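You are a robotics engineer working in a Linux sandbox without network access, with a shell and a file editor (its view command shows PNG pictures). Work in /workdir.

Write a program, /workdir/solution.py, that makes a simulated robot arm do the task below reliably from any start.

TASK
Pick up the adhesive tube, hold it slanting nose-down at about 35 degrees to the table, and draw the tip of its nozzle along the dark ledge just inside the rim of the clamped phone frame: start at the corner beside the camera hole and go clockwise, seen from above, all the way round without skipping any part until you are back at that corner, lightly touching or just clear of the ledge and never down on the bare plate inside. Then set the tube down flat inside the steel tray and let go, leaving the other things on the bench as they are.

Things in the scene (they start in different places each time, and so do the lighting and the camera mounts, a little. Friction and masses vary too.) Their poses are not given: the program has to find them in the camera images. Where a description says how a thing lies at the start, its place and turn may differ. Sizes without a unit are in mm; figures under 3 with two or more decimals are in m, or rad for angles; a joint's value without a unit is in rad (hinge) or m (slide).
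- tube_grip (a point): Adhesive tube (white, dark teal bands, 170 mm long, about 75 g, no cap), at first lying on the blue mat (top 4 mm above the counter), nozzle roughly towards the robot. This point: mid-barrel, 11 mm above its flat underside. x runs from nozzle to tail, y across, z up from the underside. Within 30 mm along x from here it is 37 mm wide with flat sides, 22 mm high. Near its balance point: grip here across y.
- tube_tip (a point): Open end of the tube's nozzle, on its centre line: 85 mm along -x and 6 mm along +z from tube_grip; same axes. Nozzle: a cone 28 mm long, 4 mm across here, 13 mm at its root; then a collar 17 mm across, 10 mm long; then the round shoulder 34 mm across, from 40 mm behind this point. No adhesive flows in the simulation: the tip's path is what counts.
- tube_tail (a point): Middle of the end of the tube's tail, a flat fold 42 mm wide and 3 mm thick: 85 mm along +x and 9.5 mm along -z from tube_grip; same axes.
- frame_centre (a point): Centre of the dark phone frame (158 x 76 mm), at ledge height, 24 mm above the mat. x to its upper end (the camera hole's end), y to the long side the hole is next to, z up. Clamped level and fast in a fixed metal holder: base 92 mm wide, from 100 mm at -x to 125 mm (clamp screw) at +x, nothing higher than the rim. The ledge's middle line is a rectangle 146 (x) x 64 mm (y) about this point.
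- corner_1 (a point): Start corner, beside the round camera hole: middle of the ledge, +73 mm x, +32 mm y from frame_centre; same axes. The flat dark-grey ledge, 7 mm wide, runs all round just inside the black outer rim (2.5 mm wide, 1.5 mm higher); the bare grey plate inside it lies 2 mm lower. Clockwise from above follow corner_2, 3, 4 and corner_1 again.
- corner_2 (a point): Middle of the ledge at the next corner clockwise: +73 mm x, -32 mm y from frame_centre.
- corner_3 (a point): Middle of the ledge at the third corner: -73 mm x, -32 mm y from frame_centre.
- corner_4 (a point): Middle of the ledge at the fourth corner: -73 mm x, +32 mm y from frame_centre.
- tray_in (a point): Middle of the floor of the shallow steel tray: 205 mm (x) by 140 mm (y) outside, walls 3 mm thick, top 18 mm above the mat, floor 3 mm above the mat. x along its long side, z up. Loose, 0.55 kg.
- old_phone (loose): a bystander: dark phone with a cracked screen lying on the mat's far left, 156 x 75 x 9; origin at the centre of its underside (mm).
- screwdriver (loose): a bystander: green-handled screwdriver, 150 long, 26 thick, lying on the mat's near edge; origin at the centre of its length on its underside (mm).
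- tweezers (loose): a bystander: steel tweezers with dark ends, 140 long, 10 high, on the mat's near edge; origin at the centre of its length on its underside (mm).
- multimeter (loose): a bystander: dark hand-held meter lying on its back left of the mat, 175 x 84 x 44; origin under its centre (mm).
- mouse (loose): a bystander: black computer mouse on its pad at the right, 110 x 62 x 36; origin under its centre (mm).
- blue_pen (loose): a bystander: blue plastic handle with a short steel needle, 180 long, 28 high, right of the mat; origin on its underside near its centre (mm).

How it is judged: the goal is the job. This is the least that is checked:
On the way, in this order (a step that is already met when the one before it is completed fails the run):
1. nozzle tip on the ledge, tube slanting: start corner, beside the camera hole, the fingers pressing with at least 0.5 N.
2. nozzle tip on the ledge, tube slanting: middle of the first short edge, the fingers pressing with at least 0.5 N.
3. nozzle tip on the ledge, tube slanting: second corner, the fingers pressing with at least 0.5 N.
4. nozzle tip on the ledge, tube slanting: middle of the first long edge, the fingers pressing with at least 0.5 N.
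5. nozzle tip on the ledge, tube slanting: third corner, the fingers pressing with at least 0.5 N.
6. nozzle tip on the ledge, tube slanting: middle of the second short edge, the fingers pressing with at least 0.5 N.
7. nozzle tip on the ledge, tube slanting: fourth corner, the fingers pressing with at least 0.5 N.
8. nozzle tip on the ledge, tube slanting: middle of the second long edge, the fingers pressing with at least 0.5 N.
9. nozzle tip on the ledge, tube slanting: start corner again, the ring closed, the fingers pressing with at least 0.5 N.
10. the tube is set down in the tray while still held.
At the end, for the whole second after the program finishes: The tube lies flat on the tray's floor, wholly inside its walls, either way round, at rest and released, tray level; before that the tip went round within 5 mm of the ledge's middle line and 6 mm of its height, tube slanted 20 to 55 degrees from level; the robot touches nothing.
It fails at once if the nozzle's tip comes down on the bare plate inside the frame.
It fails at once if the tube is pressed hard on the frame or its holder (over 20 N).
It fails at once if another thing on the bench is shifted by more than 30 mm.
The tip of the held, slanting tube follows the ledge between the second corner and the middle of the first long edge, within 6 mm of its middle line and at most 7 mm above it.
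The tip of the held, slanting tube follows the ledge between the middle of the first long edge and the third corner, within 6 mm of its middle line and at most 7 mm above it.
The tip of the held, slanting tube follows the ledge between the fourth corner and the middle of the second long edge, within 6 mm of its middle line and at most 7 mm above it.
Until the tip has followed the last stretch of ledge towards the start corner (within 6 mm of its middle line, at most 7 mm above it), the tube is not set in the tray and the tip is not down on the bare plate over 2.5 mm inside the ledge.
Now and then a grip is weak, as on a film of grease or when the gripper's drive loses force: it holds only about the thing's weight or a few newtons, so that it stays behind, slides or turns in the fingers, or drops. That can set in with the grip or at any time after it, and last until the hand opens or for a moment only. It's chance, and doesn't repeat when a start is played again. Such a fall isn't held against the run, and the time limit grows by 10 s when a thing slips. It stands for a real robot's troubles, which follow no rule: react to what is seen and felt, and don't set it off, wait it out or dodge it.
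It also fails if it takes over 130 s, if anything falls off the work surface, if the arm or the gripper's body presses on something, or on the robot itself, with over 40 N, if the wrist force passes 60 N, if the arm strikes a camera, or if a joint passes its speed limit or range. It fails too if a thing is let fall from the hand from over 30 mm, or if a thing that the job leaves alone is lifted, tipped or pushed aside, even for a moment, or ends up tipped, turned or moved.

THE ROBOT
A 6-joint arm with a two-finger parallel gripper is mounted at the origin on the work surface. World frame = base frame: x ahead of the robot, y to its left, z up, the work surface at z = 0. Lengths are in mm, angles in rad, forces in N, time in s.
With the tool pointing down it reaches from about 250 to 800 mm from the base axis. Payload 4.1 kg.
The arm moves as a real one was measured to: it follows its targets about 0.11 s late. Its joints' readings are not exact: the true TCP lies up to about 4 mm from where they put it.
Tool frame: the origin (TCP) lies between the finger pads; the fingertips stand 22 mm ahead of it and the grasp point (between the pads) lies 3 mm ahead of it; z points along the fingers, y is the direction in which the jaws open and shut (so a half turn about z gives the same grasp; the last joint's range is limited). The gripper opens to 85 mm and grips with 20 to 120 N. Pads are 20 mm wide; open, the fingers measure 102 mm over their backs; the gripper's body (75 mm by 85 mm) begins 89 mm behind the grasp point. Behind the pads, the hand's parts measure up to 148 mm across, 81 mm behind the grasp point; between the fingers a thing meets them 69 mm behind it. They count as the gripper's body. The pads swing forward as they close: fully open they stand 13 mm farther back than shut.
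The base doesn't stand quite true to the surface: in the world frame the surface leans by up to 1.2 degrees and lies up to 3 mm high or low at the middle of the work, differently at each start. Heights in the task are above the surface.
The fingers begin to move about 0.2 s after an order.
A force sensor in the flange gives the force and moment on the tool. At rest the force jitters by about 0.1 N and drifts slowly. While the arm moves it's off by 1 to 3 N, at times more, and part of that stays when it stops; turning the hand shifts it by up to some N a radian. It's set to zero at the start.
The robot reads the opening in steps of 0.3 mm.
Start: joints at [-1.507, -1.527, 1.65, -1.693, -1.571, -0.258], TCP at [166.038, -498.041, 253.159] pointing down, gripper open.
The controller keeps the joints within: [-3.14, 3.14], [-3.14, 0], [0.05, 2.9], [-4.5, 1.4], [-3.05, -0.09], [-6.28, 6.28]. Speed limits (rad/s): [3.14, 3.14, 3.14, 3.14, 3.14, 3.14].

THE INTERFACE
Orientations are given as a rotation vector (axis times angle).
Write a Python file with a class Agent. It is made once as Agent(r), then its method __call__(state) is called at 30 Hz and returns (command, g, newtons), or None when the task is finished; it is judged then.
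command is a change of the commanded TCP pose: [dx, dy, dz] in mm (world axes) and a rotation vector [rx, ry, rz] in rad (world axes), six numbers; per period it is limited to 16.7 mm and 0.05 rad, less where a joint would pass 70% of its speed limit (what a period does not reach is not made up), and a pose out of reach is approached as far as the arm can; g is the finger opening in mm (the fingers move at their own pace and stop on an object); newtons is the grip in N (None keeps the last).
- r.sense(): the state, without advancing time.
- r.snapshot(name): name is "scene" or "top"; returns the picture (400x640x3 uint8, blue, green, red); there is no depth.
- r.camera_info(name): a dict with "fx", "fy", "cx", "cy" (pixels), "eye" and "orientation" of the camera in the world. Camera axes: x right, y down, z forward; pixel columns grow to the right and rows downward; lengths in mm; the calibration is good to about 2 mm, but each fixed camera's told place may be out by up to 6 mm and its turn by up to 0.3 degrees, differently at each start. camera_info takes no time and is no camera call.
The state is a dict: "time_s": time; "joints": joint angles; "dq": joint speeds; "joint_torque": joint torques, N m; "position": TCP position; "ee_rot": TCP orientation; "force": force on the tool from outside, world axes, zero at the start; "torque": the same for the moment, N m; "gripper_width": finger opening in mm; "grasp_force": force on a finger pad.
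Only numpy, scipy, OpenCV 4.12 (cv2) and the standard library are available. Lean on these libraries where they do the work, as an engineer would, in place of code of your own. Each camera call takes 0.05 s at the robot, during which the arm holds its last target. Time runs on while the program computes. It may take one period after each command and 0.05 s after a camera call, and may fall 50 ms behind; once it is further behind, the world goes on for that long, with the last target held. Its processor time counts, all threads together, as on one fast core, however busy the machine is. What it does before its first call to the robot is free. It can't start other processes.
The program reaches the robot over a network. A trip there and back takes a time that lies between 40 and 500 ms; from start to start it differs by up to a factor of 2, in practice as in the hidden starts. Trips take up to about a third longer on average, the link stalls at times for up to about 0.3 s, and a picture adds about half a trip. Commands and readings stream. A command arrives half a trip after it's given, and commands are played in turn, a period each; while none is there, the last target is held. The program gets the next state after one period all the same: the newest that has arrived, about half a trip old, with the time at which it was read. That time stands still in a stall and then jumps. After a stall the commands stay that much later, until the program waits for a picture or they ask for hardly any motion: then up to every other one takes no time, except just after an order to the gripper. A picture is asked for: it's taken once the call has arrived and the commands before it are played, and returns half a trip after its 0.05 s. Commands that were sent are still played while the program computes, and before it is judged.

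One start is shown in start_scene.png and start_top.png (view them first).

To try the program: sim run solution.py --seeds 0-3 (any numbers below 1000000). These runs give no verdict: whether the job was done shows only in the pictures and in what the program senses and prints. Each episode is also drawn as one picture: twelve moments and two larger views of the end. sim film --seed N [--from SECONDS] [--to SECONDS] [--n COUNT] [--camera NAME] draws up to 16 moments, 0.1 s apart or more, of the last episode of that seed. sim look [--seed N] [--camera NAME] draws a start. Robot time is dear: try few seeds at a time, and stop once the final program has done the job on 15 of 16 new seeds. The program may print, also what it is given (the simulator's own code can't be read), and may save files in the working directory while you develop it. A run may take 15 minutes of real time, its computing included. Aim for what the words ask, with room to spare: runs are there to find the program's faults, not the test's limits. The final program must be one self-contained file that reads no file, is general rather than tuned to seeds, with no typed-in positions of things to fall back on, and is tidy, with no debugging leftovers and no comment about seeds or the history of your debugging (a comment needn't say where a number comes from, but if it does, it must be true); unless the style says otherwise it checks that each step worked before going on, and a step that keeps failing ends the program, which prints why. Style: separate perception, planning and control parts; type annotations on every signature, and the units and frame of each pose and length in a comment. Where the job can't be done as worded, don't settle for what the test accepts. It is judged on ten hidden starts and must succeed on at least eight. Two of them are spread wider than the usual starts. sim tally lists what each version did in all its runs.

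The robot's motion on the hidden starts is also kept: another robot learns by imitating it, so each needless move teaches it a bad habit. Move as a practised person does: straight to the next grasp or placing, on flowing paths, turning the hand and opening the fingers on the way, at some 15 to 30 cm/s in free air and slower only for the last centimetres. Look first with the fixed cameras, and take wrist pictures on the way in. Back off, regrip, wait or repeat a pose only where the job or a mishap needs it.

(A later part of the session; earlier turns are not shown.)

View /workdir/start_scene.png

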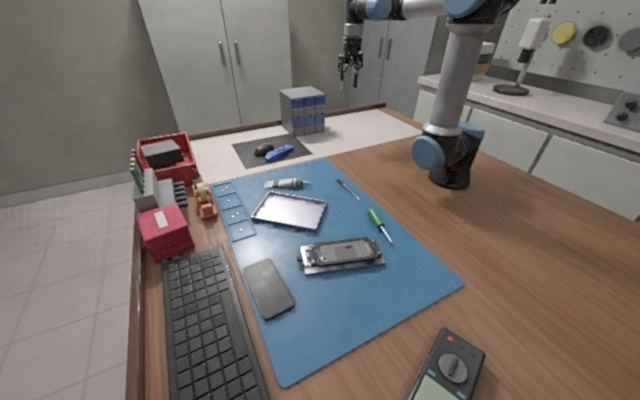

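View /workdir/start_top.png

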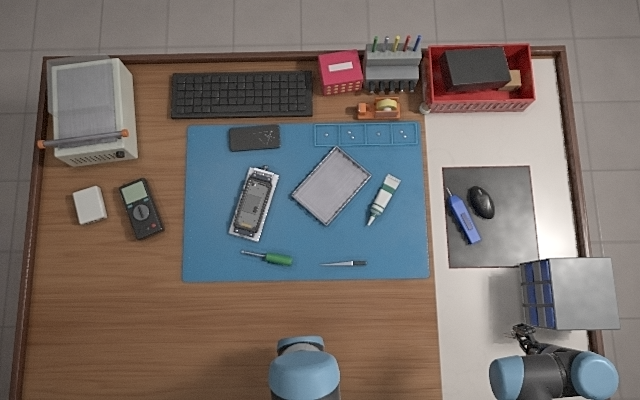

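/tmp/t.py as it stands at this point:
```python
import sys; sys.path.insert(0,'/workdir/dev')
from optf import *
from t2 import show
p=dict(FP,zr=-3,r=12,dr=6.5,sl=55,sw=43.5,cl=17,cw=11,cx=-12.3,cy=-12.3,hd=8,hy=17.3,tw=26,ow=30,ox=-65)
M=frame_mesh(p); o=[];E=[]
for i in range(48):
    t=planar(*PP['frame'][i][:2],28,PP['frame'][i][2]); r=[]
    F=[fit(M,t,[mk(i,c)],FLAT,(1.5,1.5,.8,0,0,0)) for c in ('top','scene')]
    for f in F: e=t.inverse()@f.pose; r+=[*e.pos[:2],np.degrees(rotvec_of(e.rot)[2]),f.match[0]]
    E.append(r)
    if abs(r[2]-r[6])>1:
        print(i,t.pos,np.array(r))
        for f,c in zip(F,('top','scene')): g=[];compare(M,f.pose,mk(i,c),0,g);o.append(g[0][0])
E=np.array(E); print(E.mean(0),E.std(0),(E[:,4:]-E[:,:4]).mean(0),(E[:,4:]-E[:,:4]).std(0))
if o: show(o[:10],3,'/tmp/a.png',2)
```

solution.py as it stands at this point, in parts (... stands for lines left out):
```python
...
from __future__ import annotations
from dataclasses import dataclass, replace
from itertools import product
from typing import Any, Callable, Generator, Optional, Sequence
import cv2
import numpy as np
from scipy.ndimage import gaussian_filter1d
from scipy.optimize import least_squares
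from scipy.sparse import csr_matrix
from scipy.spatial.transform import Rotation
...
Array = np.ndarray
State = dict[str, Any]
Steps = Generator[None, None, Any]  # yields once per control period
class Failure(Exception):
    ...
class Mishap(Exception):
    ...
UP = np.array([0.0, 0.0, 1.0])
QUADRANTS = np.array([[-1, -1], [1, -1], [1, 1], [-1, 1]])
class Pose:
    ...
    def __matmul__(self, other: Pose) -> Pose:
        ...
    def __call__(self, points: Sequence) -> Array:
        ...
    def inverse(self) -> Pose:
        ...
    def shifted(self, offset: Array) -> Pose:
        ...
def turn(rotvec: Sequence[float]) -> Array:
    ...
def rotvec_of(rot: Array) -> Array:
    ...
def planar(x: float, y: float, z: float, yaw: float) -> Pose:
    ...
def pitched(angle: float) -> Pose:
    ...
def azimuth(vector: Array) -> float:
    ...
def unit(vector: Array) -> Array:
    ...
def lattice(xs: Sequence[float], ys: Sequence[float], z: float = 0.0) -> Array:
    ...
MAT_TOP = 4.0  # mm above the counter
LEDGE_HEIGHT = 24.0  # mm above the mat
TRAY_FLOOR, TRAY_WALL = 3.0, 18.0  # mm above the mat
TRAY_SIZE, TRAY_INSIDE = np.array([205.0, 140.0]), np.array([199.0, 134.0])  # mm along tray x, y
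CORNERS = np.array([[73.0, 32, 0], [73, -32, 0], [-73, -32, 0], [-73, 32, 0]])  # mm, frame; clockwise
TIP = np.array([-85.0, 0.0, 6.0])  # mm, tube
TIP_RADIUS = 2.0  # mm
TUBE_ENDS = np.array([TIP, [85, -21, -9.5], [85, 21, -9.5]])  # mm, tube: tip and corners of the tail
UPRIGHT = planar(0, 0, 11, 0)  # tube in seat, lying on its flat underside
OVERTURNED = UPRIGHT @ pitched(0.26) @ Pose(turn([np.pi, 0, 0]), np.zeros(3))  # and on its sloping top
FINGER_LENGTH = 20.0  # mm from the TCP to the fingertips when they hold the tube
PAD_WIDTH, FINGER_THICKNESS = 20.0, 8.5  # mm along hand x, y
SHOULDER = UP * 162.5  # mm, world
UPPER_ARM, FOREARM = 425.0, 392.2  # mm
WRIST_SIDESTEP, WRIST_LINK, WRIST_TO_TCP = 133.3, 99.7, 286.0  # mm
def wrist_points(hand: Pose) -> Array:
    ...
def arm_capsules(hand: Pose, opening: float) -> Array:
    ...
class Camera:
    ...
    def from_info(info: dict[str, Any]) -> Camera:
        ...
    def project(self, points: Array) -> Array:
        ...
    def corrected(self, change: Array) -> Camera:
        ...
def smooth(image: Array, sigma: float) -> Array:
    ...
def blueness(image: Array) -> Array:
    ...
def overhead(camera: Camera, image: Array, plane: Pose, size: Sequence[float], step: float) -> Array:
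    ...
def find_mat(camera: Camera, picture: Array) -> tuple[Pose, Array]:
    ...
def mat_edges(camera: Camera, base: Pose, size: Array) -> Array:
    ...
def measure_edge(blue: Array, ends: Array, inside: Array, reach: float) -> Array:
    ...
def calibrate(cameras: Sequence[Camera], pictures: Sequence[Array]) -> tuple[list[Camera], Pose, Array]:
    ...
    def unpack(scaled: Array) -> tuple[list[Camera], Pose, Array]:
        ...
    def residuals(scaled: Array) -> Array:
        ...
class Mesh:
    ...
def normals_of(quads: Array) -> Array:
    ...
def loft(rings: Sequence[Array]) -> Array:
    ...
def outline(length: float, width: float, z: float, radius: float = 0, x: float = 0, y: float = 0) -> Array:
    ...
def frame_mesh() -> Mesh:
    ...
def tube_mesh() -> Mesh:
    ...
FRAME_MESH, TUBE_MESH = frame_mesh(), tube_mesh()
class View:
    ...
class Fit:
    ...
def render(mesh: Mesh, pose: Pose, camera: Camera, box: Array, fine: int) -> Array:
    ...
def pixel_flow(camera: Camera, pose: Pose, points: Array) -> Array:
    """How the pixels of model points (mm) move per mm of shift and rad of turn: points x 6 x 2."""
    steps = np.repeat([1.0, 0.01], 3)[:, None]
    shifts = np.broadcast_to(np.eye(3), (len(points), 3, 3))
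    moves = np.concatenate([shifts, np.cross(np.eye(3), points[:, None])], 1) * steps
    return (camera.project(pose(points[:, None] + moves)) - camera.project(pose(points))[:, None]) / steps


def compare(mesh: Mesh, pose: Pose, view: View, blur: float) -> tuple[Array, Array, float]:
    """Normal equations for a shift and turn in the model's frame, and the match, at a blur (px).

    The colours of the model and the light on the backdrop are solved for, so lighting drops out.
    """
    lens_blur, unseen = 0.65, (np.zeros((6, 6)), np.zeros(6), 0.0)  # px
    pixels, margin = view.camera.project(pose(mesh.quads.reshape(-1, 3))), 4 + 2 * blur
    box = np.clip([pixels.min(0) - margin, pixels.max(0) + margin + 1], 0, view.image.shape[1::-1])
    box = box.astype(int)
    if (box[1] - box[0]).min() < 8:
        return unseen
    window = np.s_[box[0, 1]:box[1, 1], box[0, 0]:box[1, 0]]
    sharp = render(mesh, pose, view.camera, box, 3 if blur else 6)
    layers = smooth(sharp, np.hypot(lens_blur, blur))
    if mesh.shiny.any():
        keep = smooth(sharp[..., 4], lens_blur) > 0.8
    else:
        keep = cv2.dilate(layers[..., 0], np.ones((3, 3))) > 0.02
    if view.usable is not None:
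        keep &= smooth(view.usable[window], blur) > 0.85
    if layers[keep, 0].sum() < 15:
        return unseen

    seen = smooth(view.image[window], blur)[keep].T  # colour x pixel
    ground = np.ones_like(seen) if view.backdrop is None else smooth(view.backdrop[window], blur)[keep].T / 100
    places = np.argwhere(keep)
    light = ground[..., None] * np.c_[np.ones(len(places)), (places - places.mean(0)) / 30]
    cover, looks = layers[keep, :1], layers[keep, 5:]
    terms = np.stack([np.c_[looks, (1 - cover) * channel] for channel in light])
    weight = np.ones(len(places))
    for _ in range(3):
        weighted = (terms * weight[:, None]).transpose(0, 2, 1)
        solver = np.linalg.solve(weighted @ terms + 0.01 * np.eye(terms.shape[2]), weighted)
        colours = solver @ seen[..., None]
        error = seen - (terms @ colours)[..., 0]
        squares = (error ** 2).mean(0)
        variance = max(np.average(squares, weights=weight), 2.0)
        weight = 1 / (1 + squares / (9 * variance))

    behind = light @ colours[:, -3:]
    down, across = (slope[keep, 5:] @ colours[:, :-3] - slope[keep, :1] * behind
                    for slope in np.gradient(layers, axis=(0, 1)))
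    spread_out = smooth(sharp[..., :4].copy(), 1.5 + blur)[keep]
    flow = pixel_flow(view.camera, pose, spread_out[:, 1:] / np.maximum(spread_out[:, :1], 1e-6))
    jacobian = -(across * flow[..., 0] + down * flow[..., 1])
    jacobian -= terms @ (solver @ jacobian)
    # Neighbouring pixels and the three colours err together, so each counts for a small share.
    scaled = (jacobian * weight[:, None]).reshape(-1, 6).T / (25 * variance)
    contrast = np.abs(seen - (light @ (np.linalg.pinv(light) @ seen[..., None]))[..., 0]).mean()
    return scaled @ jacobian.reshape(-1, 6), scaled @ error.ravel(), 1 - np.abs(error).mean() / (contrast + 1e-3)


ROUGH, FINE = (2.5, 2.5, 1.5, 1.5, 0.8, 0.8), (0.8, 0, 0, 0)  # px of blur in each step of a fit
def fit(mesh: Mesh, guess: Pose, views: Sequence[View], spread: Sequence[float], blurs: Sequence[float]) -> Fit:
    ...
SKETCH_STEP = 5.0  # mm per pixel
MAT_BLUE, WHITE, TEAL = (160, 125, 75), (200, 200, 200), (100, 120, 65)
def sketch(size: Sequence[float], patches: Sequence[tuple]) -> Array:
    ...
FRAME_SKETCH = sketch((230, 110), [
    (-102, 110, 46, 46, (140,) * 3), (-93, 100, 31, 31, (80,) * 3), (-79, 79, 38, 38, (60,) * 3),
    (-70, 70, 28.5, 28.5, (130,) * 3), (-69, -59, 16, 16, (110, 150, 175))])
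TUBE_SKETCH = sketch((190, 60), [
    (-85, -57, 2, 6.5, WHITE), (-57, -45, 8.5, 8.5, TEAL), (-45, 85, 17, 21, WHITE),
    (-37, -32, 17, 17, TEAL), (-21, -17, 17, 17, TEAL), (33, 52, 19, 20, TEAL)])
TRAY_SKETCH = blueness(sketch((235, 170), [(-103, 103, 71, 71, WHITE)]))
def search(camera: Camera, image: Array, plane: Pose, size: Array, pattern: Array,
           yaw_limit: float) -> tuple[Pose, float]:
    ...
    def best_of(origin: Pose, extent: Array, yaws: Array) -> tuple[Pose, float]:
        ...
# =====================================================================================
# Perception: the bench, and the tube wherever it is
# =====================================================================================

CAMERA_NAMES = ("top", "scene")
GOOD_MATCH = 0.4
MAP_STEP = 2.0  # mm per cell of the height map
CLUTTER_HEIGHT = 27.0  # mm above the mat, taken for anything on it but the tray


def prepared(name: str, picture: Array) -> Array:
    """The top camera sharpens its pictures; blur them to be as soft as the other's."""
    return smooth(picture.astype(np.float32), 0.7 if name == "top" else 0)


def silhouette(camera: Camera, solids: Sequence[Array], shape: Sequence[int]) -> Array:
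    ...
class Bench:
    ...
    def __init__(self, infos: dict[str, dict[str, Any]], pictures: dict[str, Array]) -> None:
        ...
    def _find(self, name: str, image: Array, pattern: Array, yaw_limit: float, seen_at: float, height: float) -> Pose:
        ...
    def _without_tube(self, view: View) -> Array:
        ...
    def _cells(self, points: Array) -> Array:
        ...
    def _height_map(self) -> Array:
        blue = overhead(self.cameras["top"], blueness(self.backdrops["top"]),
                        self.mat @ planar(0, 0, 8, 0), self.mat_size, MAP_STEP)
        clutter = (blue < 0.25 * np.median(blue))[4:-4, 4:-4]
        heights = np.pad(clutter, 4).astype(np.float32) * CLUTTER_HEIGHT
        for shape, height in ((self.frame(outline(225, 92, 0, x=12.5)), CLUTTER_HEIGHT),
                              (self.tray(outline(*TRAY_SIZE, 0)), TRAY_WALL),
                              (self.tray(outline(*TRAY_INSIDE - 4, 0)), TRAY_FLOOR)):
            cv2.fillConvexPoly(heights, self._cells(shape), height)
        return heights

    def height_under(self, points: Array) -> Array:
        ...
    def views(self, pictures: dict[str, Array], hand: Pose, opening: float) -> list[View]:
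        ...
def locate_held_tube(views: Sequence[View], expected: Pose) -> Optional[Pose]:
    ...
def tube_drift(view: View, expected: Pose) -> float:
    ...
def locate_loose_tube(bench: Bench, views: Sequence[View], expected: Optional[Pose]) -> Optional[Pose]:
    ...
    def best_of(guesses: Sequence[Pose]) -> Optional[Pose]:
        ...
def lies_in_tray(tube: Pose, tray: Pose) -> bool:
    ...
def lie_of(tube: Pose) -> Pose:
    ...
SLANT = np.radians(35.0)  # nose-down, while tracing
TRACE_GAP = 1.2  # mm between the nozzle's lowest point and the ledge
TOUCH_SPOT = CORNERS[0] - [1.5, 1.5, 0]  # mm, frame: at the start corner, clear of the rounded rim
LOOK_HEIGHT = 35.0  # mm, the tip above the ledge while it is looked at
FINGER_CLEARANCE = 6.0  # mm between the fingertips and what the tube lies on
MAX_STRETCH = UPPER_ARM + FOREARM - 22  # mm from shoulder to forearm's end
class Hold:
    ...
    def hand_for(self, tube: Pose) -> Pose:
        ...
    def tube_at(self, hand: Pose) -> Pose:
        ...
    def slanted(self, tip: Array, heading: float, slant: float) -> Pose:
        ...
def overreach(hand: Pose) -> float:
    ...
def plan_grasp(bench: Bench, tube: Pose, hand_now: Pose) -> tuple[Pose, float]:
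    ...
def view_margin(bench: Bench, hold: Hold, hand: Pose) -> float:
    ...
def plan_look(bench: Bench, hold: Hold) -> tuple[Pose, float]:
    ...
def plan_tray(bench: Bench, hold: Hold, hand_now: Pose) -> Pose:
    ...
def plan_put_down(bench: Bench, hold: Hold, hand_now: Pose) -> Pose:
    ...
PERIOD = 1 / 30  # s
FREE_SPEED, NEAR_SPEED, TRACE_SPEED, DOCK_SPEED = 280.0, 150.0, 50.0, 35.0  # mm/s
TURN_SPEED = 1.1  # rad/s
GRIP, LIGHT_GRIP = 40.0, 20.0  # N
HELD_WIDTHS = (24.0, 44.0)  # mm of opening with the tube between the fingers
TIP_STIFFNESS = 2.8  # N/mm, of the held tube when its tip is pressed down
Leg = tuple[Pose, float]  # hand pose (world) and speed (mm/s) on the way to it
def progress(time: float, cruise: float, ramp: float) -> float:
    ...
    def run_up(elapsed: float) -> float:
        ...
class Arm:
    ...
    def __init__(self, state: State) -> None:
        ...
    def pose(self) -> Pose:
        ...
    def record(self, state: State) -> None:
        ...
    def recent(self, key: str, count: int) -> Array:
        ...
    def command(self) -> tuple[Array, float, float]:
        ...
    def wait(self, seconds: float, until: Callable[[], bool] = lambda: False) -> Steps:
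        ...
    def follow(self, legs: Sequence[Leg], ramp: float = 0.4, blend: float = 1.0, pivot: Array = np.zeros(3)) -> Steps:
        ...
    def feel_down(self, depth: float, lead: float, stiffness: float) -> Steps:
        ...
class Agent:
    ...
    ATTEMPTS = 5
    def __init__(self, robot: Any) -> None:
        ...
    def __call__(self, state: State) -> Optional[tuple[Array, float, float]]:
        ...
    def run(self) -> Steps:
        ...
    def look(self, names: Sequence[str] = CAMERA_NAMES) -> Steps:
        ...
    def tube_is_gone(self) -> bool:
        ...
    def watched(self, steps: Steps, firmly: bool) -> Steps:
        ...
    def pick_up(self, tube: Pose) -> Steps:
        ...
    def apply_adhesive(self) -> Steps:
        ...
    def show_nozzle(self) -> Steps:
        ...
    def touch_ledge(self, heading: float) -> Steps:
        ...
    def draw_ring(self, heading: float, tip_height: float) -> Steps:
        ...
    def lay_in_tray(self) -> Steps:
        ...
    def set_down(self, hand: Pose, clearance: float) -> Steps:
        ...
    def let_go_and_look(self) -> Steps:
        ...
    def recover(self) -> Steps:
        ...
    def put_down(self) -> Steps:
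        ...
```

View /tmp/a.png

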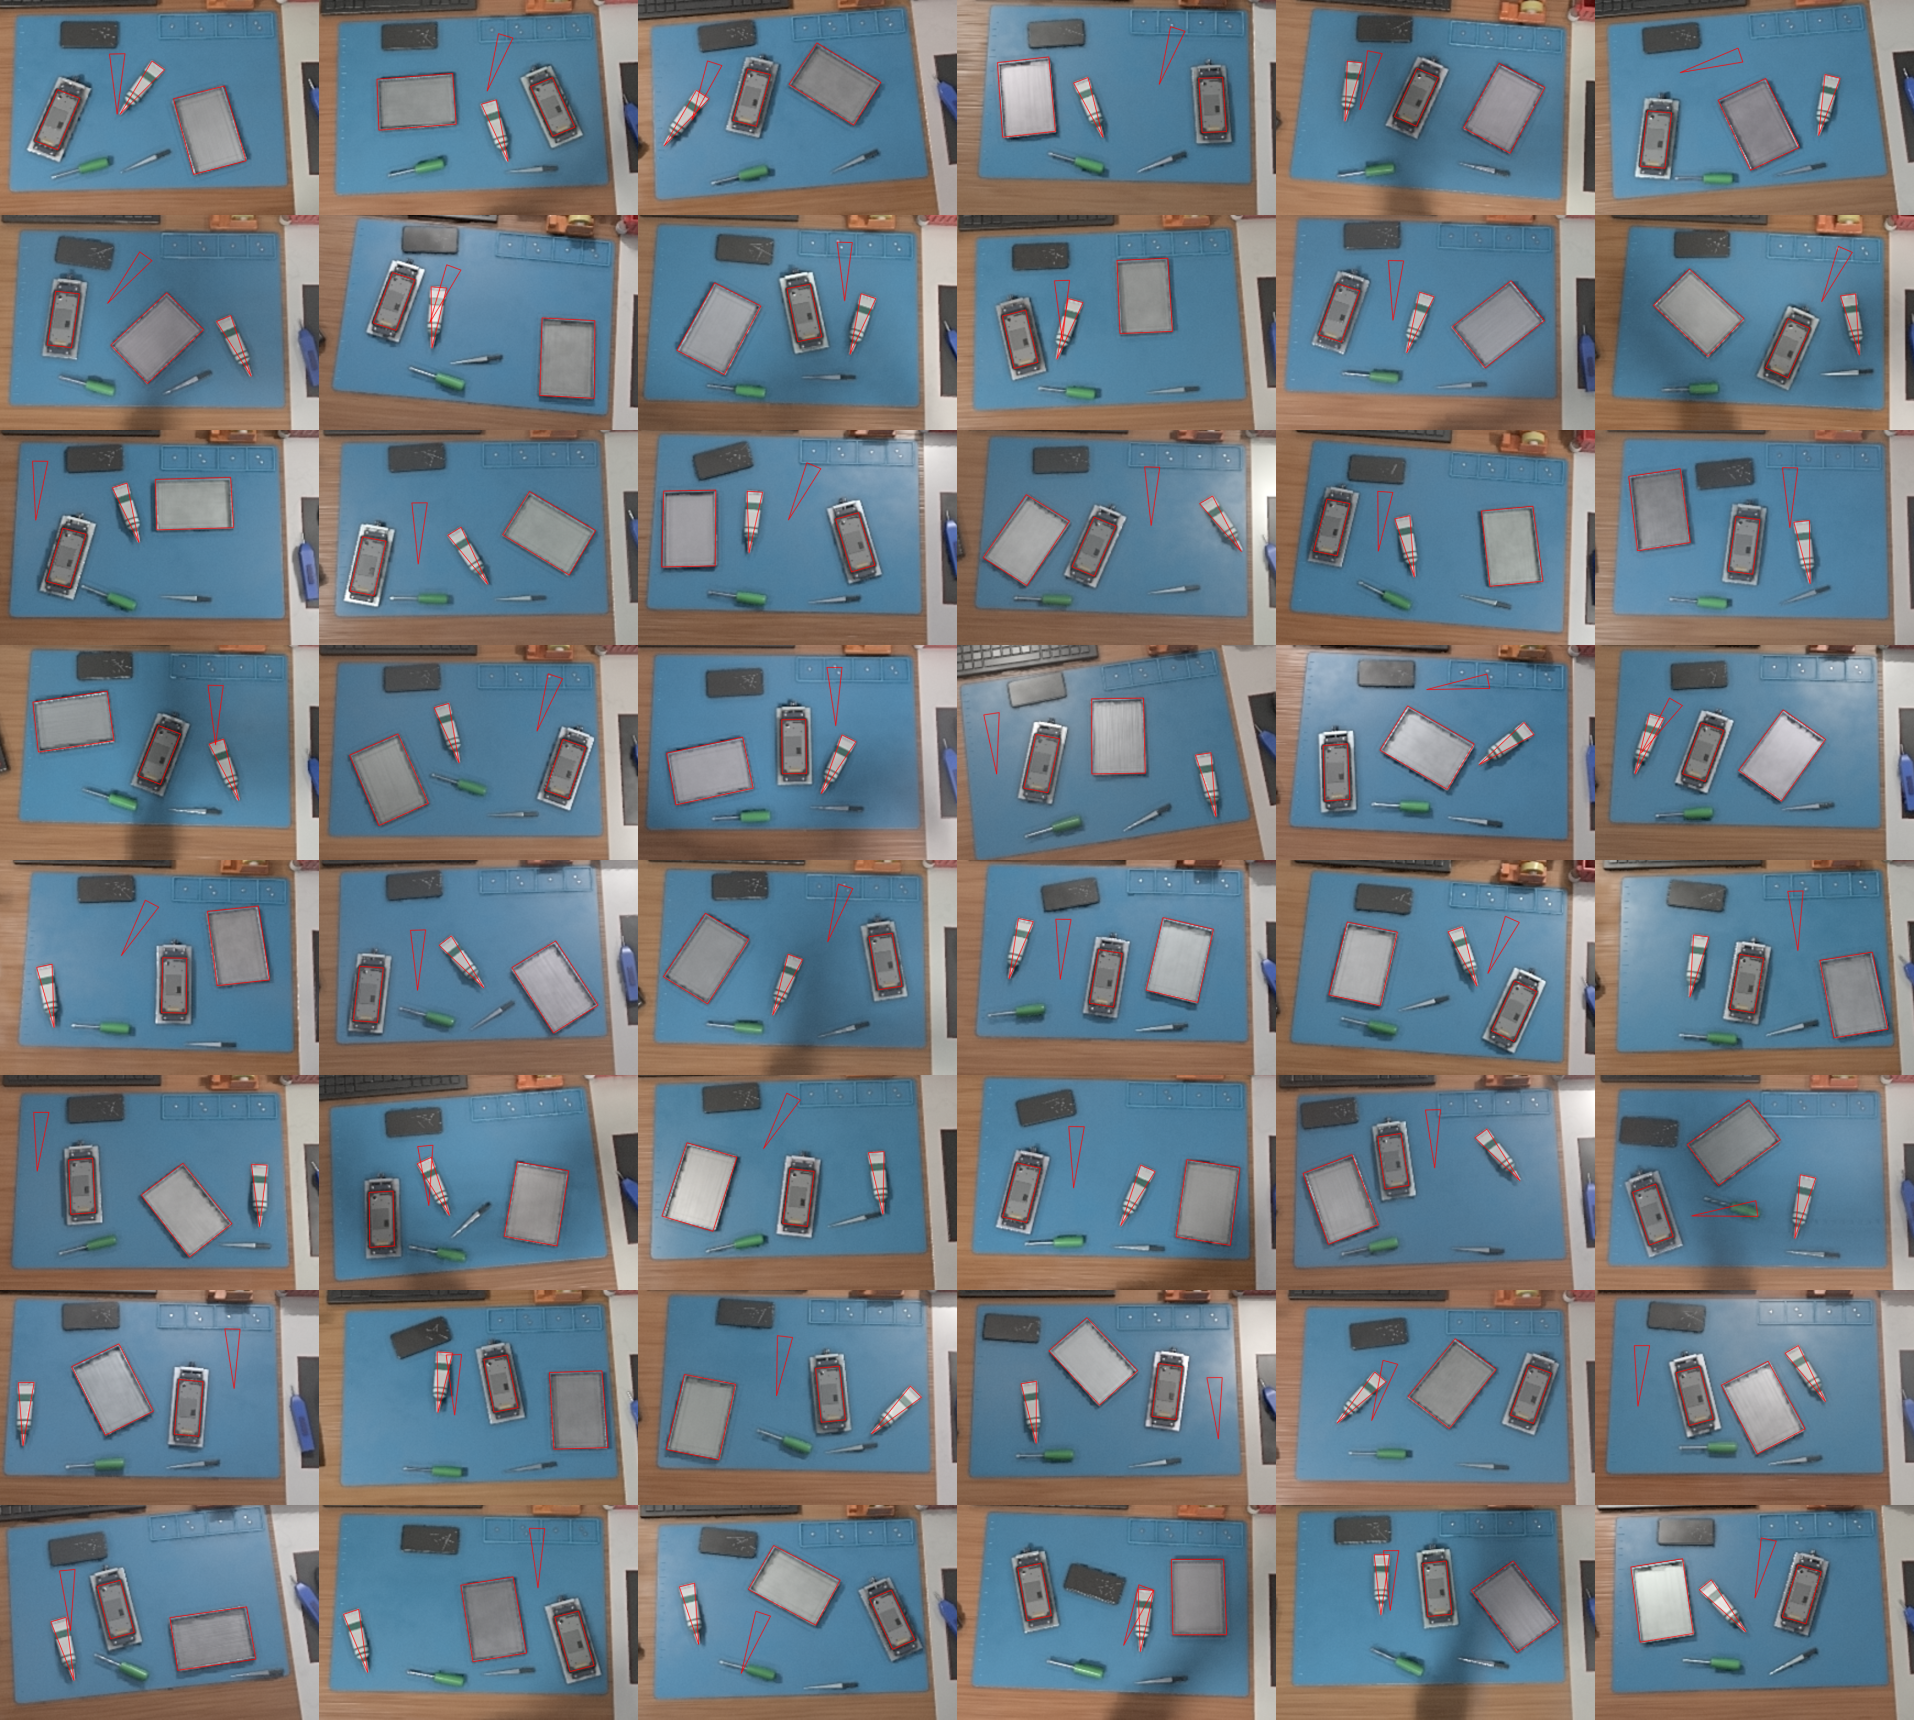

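```bash
cd /workdir; python3 - <<'E'
s=open('solution.py').read()
a=s.index('        blue = overhead(self.cameras["top"], blueness(self.backdrops');b=s.index('        for shape, height in ((self.frame')
s=s[:a]+'''        view = overhead(self.cameras["top"], self.backdrops["top"], self.mat @ planar(0, 0, 8, 0),
                        self.mat_size, MAP_STEP)
        blue, green = blueness(view), view[..., 1]
        clutter = (blue < 0.25 * np.median(blue)) | (green > view[..., 0])
        ridges = abs(green - smooth(green, 3)) > 10
        heights = np.where(clutter, CLUTTER_HEIGHT, ridges * RIDGE_HEIGHT).astype(np.float32)
        heights = np.pad(heights[4:-4, 4:-4], 4)
'''+s[b:]
s=s.replace('''CLUTTER_HEIGHT = 27.0  # mm above the mat, taken for anything on it but the tray
''','''CLUTTER_HEIGHT = 27.0  # mm above the mat, taken for anything on it but the tray
RIDGE_HEIGHT = 2.0  # mm above the mat, taken for its own moulded compartments
''')
open('solution.py','w').write(s)
E
cat > dev/logged.py <<'E'
import sys; sys.path.insert(0,'/workdir')
import solution as S, numpy as np, pickle, importlib
from solution import *
np.set_printoptions(suppress=True,precision=2,linewidth=170)
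class Rec:
    def __init__(s,r): s.r=r; s.pics=[]
    def sense(s): return s.r.sense()
    def camera_info(s,n): return s.r.camera_info(n)
    def snapshot(s,n):
        p=s.r.snapshot(n); s.pics.append((n,p,s.r.sense())); return p
class Logged(S.Agent):
    def __init__(s,r):
        s.rec=Rec(r); s.log=[]; s.looks=[]; s.tag='start'; super().__init__(s.rec)
    def say(s,*a): print('%.1f'%s.arm.readings[-1]['time_s'],*a)
    def __call__(s,st):
        try: out=super().__call__(st)
        except Exception: s.dump(); raise
        s.log.append((s.tag,st,s.arm.target.pos,s.arm.target.rot))
        if out is None or len(s.log)%150==0: s.dump()
        return out
    def dump(s):
        infos={n:s.rec.camera_info(n) for n in CAMERA_NAMES}
        pickle.dump(dict(log=s.log,pics=s.rec.pics,looks=s.looks,infos=infos),open('/workdir/data/run_%d.pkl'%(infos['top']['eye'][0]*1000),'wb'))
    def look(s,names=CAMERA_NAMES):
        v=yield from super().look(names); h=s.hold
        s.looks.append((s.tag,s.rec.pics[-len(names):],None if h is None else (h.tube.rot,h.tube.pos,h.offset),(s.arm.target.rot,s.arm.target.pos))); s.lastv=v
        return v
    def pick_up(s,t):
        s.tag='pick'; s.say('id',int(s.rec.camera_info('top')['eye'][0]*1000),'tube',t.pos,np.degrees(rotvec_of(t.rot)),'frame',s.bench.frame.pos,'tilt',np.degrees(rotvec_of(s.bench.mat.rot))[:2])
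        yield from super().pick_up(t); s.say('held',s.arm.readings[-1]['gripper_width'],s.arm.readings[-1]['force'])
    def show_nozzle(s):
        s.tag='show'; k=s.hold.tube; h=yield from super().show_nozzle()
        s.say('offset',s.hold.offset,'rot',np.degrees(rotvec_of((k.inverse()@s.hold.tube).rot)),'match',s.match(s.hold.tube_at(s.arm.pose)),'heading %.0f'%np.degrees(h)); return h
    def match(s,p): return np.array([compare(TUBE_MESH,p,v,0)[2] for v in s.lastv])
    def touch_ledge(s,h):
        s.tag='touch'; z=yield from super().touch_ledge(h); s.say('touch err %.2f'%(z-1.64)); return z
    def draw_ring(s,*a):
        s.tag='ring'; n=len(s.arm.readings); yield from super().draw_ring(*a)
        F=np.array([r['force'] for r in s.arm.readings[n:]]); F=F-np.median(F,0)
        s.say('ring: touch peak %.1f'%F[:30,2].max(),'ring peak',abs(F[30:]).max(0),'drift %.2f'%tube_drift(s.lastv[0],s.hold.tube_at(s.arm.pose)))
    def set_down(s,hand,clearance):
        s.tag='set'; yield from super().set_down(hand,clearance); s.say('set err %.2f'%(s.arm.target.pos[2]+.3-hand.pos[2]))
    def let_go_and_look(s):
        s.tag='go'; t=yield from super().let_go_and_look(); l=s.bench.tray.inverse()@t
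        s.say('in tray',l.pos,np.degrees(Rotation.from_matrix(l.rot).as_euler('ZYX')),s.match(t)); return t
    def recover(s):
        s.tag='recover'; s.say('recover',s.arm.recent('gripper_width',6),s.arm.recent('grasp_force',6)); return (yield from super().recover())
Agent=Logged
E
sim run dev/logged.py --seeds 0-1
```

```text
seed 0: ran (29.0 s, 0.93 s of it while the program computed)
  peaks (forces smoothed over 0.04 s; joint_speed as a share of its limit): {'wrist_N': 17.25, 'joint_speed': 0.31}
  printed:
    0.0 id 275415 tube [610.19  19.41  16.29] [  0.72   0.57 -37.22] frame [531.17 232.91  32.89] tilt [0.85 0.31]
    5.5 held 33.804 [-3.   -1.13  8.34]
    8.2 offset [-0.68 -0.33  2.8 ] rot [-0.   -0.39  0.3 ] match [0.83 0.46] heading -24
    11.0 touch err 0.54
    21.1 ring: touch peak 5.2 ring peak [1.66 1.44 2.08] drift 0.82
    25.0 set err 3.95
    27.5 in tray [ 1.23  0.15 12.04] [-9.7   0.4   3.23] [0.8  0.84]
    Done: the ring is drawn and the tube lies in the tray.
seed 1: ran (31.7 s, 0.51 s of it while the program computed)
  peaks (forces smoothed over 0.04 s; joint_speed as a share of its limit): {'wrist_N': 9.14, 'joint_speed': 0.3}
  printed:
    0.0 id 281436 tube [500.69 -70.87  15.63] [ 0.3   1.03 14.75] frame [ 558.9  -217.63   27.15] tilt [0.16 1.06]
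    5.5 held 33.804 [2.6  6.21 4.39]
    8.7 offset [-0.59  7.95  1.45] rot [ 0.01 -1.47 -0.57] match [0.74 0.62] heading -20
    12.1 touch err -0.86
    22.5 ring: touch peak 5.5 ring peak [1.81 1.57 1.48] drift 2.31
    26.8 set err 2.07
    30.1 in tray [ 3.51 -1.38  8.98] [ 7.57 -0.34 -4.64] [0.68 0.59]
    Done: the ring is drawn and the tube lies in the tray.
seed 0 drawn, picture: /workdir/pics/film_12_0.png
seed 1 drawn, picture: /workdir/pics/film_12_1.png
2 run
```

View /workdir/pics/film_12_0.png

```bash
cd /workdir/dev; cat > replay.py <<'E'
import sys; sys.path.insert(0,'/workdir')
from solution import *
import solution as S, pickle, inspect
np.set_printoptions(suppress=True,precision=2,linewidth=190)
src=inspect.getsource(S.compare).replace("    behind =","    DBG.append((window,keep,seen,error))\n    behind =").replace('def compare','def compare_dbg'); S.DBG=DBG=[]; exec(src,S.__dict__)
def load(i):
    d=pickle.load(open(f'/workdir/data/run_{i}.pkl','rb')); d['bench']=Bench(d['infos'],{n:p for n,p,_ in d['pics'][:2]}); return d
def look(d,k):
    tag,pics,h,tg=d['looks'][k]; st=pics[-1][2]; hand=Pose(turn(st['ee_rot']),st['position'])
    return tag,d['bench'].views({n:p for n,p,_ in pics},hand,st['gripper_width']),hand,None if h is None else Hold(Pose(h[0],h[1]),UPRIGHT,h[2])
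def panel(v,pose):
    DBG.clear(); S.compare_dbg(TUBE_MESH,pose,v,0)
    if not DBG: return np.zeros((10,10,3))
    w,keep,seen,err=DBG[0]; a=v.image[w].copy(); b=a*0; b[keep]=(seen-err).T; e=a*0; e[keep]=128+3*err.T
    return np.hstack([a,b,e])
def show(ims,f,name,cols):
    h=max(i.shape[0] for i in ims); w=max(i.shape[1] for i in ims)
    ims=[np.pad(i,((0,h-i.shape[0]),(0,w-i.shape[1]),(0,0))) for i in ims]
    while len(ims)%cols: ims.append(ims[0]*0)
    cv2.imwrite(name,cv2.resize(np.vstack([np.hstack(ims[i:i+cols]) for i in range(0,len(ims),cols)]),None,fx=f,fy=f,interpolation=cv2.INTER_NEAREST).clip(0,255).astype(np.uint8))
if __name__=='__main__':
    o=[]
    for i in sys.argv[1:]:
        d=load(i); tag,V,hand,hold=look(d,0); ex=hold.tube_at(hand); p=locate_held_tube(V,ex) or ex
        print(i,'settled',[(st['position']-d['looks'][0][3][1]) for _,_,st in d['looks'][0][1]],p(TIP)-ex(TIP))
        o+=[panel(v,p) for v in V]
        if len(d['looks'])>1:
            tag,V,hand,hold=look(d,1); o.append(panel(V[-1],hold.tube_at(hand)) if hold else o[0]*0)
        else: o.append(o[0]*0)
    show(o,3,'/tmp/a.png',3)
E
python3 replay.py 275415 281436; python3 - <<'E'
import pickle,numpy as np
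np.set_printoptions(suppress=True,precision=2,linewidth=190)
d=pickle.load(open('/workdir/data/run_275415.pkl','rb')); L=d['log']
for i,(tag,st,p,R) in enumerate(L):
    t=st['time_s']
    if (4.6<t<5.7 or 9.3<t<11.7 or 23.8<t<26.5) and i%2==0: print(tag,round(t,2),p,st['position'],st['force'],round(st['gripper_width'],1))
E
```

View /tmp/a.png

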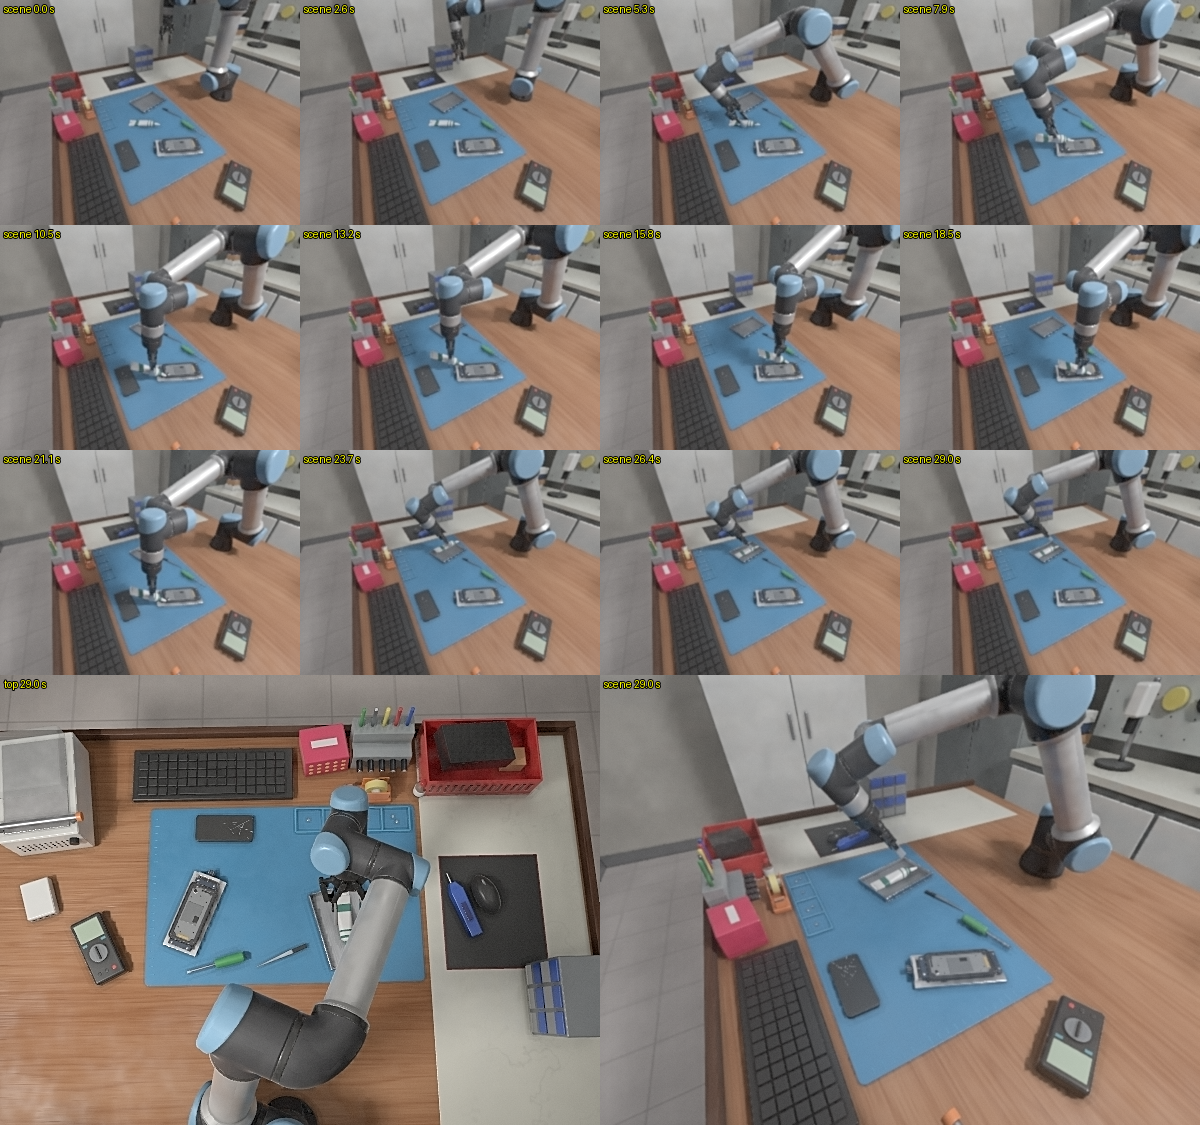

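```text
275415 settled [array([-0.04,  0.01, -0.08]), array([-0.01, -0.02, -0.06])] [-0.74 -0.8   2.23]
281436 settled [array([-0.03,  0.  , -0.08]), array([-0.04,  0.03, -0.08])] [ 0.39  8.5  -0.61]
pick 4.61 [612.9   17.17  33.45] [612.85  17.17  54.74] [-4.02 -0.    2.82] 63.9
pick 4.65 [612.9   17.17  33.37] [612.82  17.19  50.21] [-3.03 -0.84  2.14] 63.9
pick 4.72 [612.9   17.17  33.37] [612.79  17.18  44.41] [-3.51 -0.92  3.22] 63.9
pick 4.79 [612.9   17.17  33.37] [612.84  17.18  40.01] [-4.11 -0.76  2.22] 63.9
pick 4.87 [612.9   17.17  33.37] [612.84  17.18  37.19] [-3.65 -1.29  3.01] 63.9
pick 4.95 [612.9   17.17  33.37] [612.86  17.18  35.13] [-3.36 -0.19  2.43] 63.9
pick 5.02 [612.9   17.17  33.37] [612.87  17.18  34.1 ] [-3.9  -0.77  2.65] 63.9
pick 5.05 [612.9   17.17  33.37] [612.87  17.2   33.79] [-3.73 -0.78  3.07] 63.9
pick 5.12 [612.9   17.17  33.37] [612.88  17.18  33.48] [-3.85 -0.84  3.16] 63.9
pick 5.2 [612.9   17.17  33.37] [612.9   17.16  33.38] [-4.03 -0.98  3.04] 63.9
pick 5.26 [612.9   17.17  33.37] [612.9   17.17  33.38] [-3.74 -1.08  3.4 ] 63.5
pick 5.33 [612.9   17.17  33.37] [612.92  17.16  33.37] [-3.92 -1.05  3.42] 53.2
pick 5.4 [612.9   17.17  33.37] [612.9   17.16  33.38] [-3.97 -0.78  3.09] 43.2
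pick 5.42 [612.9   17.17  33.37] [612.92  17.17  33.39] [-3.85 -1.06  3.25] 39.4
show 5.49 [612.9   17.17  33.39] [613.1  17.1  33.8] [-3.   -1.13  8.34] 33.8
show 5.62 [612.9   17.17  34.11] [613.09  17.11  33.77] [-2.97 -1.24  8.45] 33.8
show 5.67 [612.9   17.17  36.64] [613.09  17.12  33.77] [-2.6  -1.28  8.25] 33.8
touch 9.36 [670.12 207.55  96.35] [646.95 193.97 103.64] [-4.47 -0.43 -0.1 ] 33.8
touch 9.42 [670.12 207.55  95.09] [651.02 195.99 103.46] [-5.33 -2.16  0.52] 33.8
touch 9.45 [670.12 207.55  94.39] [653.59 197.35 103.32] [-4.97 -1.3   0.87] 33.8
touch 9.55 [670.12 207.55  94.14] [661.   201.84 102.63] [-5.65 -0.58 -0.69] 33.8
touch 9.63 [670.12 207.55  94.12] [665.63 204.94 101.47] [-4.96 -0.9  -0.35] 33.8
touch 9.7 [670.12 207.55  94.12] [667.94 206.56 100.03] [-5.22 -0.8  -1.15] 33.8
touch 9.78 [670.12 207.55  94.12] [669.25 207.43  98.09] [-5.68 -1.14 -0.82] 33.8
touch 9.84 [670.12 207.55  94.12] [669.75 207.6   96.5 ] [-4.93 -0.83 -0.1 ] 33.8
touch 9.91 [670.12 207.55  93.82] [669.92 207.59  95.22] [-5.58 -1.13 -0.32] 33.8
touch 9.95 [670.12 207.55  93.42] [669.97 207.59  94.67] [-5.39 -1.33 -0.17] 33.8
touch 10.01 [670.12 207.55  93.02] [670.   207.55  94.24] [-5.88 -1.65 -0.74] 33.8
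touch 10.09 [670.12 207.55  92.62] [670.05 207.55  94.06] [-5.81 -1.26 -0.33] 33.8
touch 10.16 [670.12 207.55  92.23] [670.06 207.54  94.03] [-5.48 -1.02 -0.35] 33.8
touch 10.22 [670.12 207.55  92.21] [670.08 207.54  94.01] [-5.69 -1.04 -0.27] 33.8
touch 10.31 [670.12 207.55  91.96] [670.09 207.54  93.76] [-5.42 -1.63 -0.53] 33.8
touch 10.37 [670.12 207.55  91.65] [670.09 207.53  93.45] [-5.77 -1.43 -0.17] 33.8
touch 10.43 [670.12 207.55  91.26] [670.08 207.53  93.06] [-5.21 -1.15 -0.73] 33.8
touch 10.51 [670.12 207.55  90.86] [670.08 207.53  92.65] [-5.36 -0.53 -0.57] 33.8
touch 10.56 [670.12 207.55  90.6 ] [670.07 207.53  92.4 ] [-5.61 -0.58 -0.54] 33.8
touch 10.62 [670.12 207.55  90.36] [670.08 207.53  92.16] [-5.35 -0.83 -0.12] 33.8
touch 10.69 [670.12 207.55  90.15] [670.08 207.54  91.95] [-5.03 -0.81  0.24] 33.8
touch 10.77 [670.12 207.55  89.92] [670.1  207.54  91.72] [-5.54 -0.79  0.81] 33.8
touch 10.83 [670.12 207.55  89.73] [670.14 207.53  91.53] [-5.45 -1.04  1.22] 33.8
touch 10.9 [670.12 207.55  89.46] [670.15 207.54  91.26] [-5.09 -0.73  1.77] 33.8
touch 10.96 [670.12 207.55  89.2 ] [670.19 207.53  91.  ] [-4.94 -0.81  1.52] 33.8
touch 11.03 [670.12 207.55  88.95] [670.22 207.54  90.75] [-5.03 -0.94  2.26] 33.8
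ring 11.03 [670.17 207.57  89.04] [670.24 207.54  90.74] [-5.03 -1.13  2.2 ] 33.8
ring 11.09 [670.48 207.69  89.65] [670.26 207.52  90.58] [-5.06 -1.03  2.47] 33.8
ring 11.18 [671.11 207.94  90.9 ] [670.28 207.53  90.36] [-5.55 -1.41  2.54] 33.8
ring 11.31 [671.74 208.19  92.15] [670.33 207.52  90.01] [-5.62 -1.44  3.22] 33.8
ring 11.35 [672.03 208.29  92.76] [670.35 207.52  89.91] [-5.7  -1.27  3.52] 33.8
ring 11.42 [671.86 207.77  92.85] [670.39 207.53  89.74] [-5.49 -1.8   3.98] 33.8
ring 11.49 [671.16 206.07  92.83] [670.41 207.55  89.61] [-5.7  -1.39  4.05] 33.8
ring 11.56 [670.01 203.32  92.8 ] [670.44 207.62  89.79] [-7.04 -1.28  2.98] 33.8
ring 11.62 [668.74 200.25  92.76] [670.68 207.83  90.41] [-7.59 -0.97  1.9 ] 33.8
ring 11.68 [667.46 197.17  92.72] [671.14 208.03  91.29] [-6.37 -1.33  0.99] 33.8
set 23.81 [ 501.   -161.32   35.99] [ 501.55 -160.53   67.52] [-5.38 -3.09  2.23] 33.8
set 23.88 [ 501.   -161.32   35.99] [ 501.13 -161.15   57.96] [-6.25 -3.22  1.68] 33.8
set 23.99 [ 501.   -161.32   35.99] [ 500.92 -161.26   47.09] [-6.45 -3.68  1.56] 33.8
set 24.05 [ 501.   -161.32   35.99] [ 500.9  -161.27   43.15] [-6.47 -2.74  0.76] 33.8
set 24.06 [ 501.   -161.32   35.99] [ 500.89 -161.26   42.71] [-6.7  -3.37  0.65] 33.8
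set 24.06 [ 501.   -161.32   35.99] [ 500.89 -161.26   42.71] [-6.7  -3.37  0.65] 33.8
set 24.06 [ 501.   -161.32   35.99] [ 500.89 -161.26   42.71] [-6.7  -3.37  0.65] 33.8
set 24.26 [ 501.   -161.32   35.79] [ 500.94 -161.28   36.82] [-5.53 -3.34  2.28] 33.8
set 24.32 [ 501.   -161.32   35.39] [ 500.95 -161.29   36.23] [-6.17 -3.89  3.16] 33.8
set 24.44 [ 501.   -161.32   34.99] [ 500.98 -161.3    35.98] [-6.23 -4.01  3.04] 33.8
set 24.48 [ 501.   -161.32   34.59] [ 501.   -161.3    35.97] [-6.13 -3.81  2.47] 33.8
set 24.58 [ 501.   -161.32   34.55] [ 500.99 -161.3    35.95] [-6.07 -3.92  2.92] 33.8
set 24.63 [ 501.   -161.32   34.55] [ 501.   -161.32   35.97] [-6.4  -3.76  2.7 ] 33.8
set 24.7 [ 501.   -161.32   34.43] [ 501.01 -161.32   35.83] [-6.71 -3.65  2.65] 33.8
set 24.77 [ 501.   -161.32   34.22] [ 501.   -161.31   35.62] [-7.   -3.35  3.06] 33.8
set 24.83 [ 501.   -161.32   34.01] [ 501.01 -161.31   35.41] [-6.86 -3.3   3.17] 33.8
set 24.89 [ 501.   -161.32   33.72] [ 501.02 -161.31   35.12] [-6.73 -3.06  5.06] 33.8
go 24.98 [ 501.   -161.32   35.14] [ 501.02 -161.32   35.03] [-7.   -2.41 10.59] 33.8
go 25.03 [ 501.   -161.32   35.14] [ 501.02 -161.34   35.01] [-7.31 -1.93 11.32] 33.8
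go 25.09 [ 501.   -161.32   35.14] [ 501.04 -161.36   34.98] [-7.49 -1.68 12.89] 33.8
go 25.18 [ 501.   -161.32   35.14] [ 501.04 -161.35   34.93] [-7.71 -1.21 16.78] 33.8
go 25.23 [ 501.   -161.32   35.14] [ 501.05 -161.35   34.91] [-7.65 -0.91 18.44] 33.8
go 25.29 [ 501.   -161.32   35.14] [ 501.04 -161.35   34.86] [-7.8  -0.54 21.3 ] 33.8
go 25.37 [ 501.   -161.32   35.14] [ 501.04 -161.35   35.08] [-7.67 -3.16  7.64] 33.8
go 25.43 [ 501.   -161.32   35.14] [ 501.07 -161.37   35.14] [-6.72 -3.67  3.59] 33.8
go 25.48 [ 501.   -161.32   35.14] [ 501.07 -161.38   35.17] [-6.25 -3.44  3.31] 33.8
go 25.59 [ 501.   -161.32   35.19] [ 501.03 -161.34   35.15] [-6.31 -3.55  3.8 ] 49.8
go 25.66 [ 501.   -161.32   36.54] [ 501.01 -161.33   35.15] [-6.45 -3.42  3.36] 53.8
go 25.72 [ 501.   -161.32   41.26] [ 501.01 -161.32   35.16] [-6.77 -3.25  3.39] 54.1
go 25.78 [ 501.   -161.32   50.59] [ 501.02 -161.32   35.15] [-6.26 -3.35  3.65] 54.1
go 25.78 [ 501.   -161.32   64.54] [ 501.02 -161.32   35.15] [-6.26 -3.35  3.65] 54.1
go 25.78 [ 501.   -161.32   81.73] [ 501.02 -161.32   35.15] [-6.26 -3.35  3.65] 54.1
go 25.95 [ 501.   -161.32   98.53] [ 501.   -161.33   35.16] [-6.45 -3.52  3.64] 54.1
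go 26.02 [ 501.   -161.32  111.71] [ 500.95 -161.29   35.56] [-6.65 -3.27  3.83] 54.1
go 26.04 [ 501.   -161.32  120.19] [ 500.98 -161.32   35.84] [-6.51 -3.42  4.29] 54.1
go 26.11 [ 501.   -161.32  124.18] [ 501.03 -161.34   36.35] [-6.04 -3.59  4.06] 54.1
go 26.25 [ 501.   -161.32  125.13] [ 500.79 -161.23   40.17] [-6.57 -3.72  2.06] 54.1
go 26.31 [ 501.   -161.32  125.14] [ 500.74 -161.22   46.48] [-6.31 -3.75  1.32] 54.1
go 26.38 [ 501.   -161.32  125.14] [ 500.8  -161.23   57.88] [-6.02 -5.08  2.54] 54.1
go 26.45 [ 501.   -161.32  125.14] [ 500.96 -161.31   75.03] [-5.86 -3.87  2.03] 54.1
```

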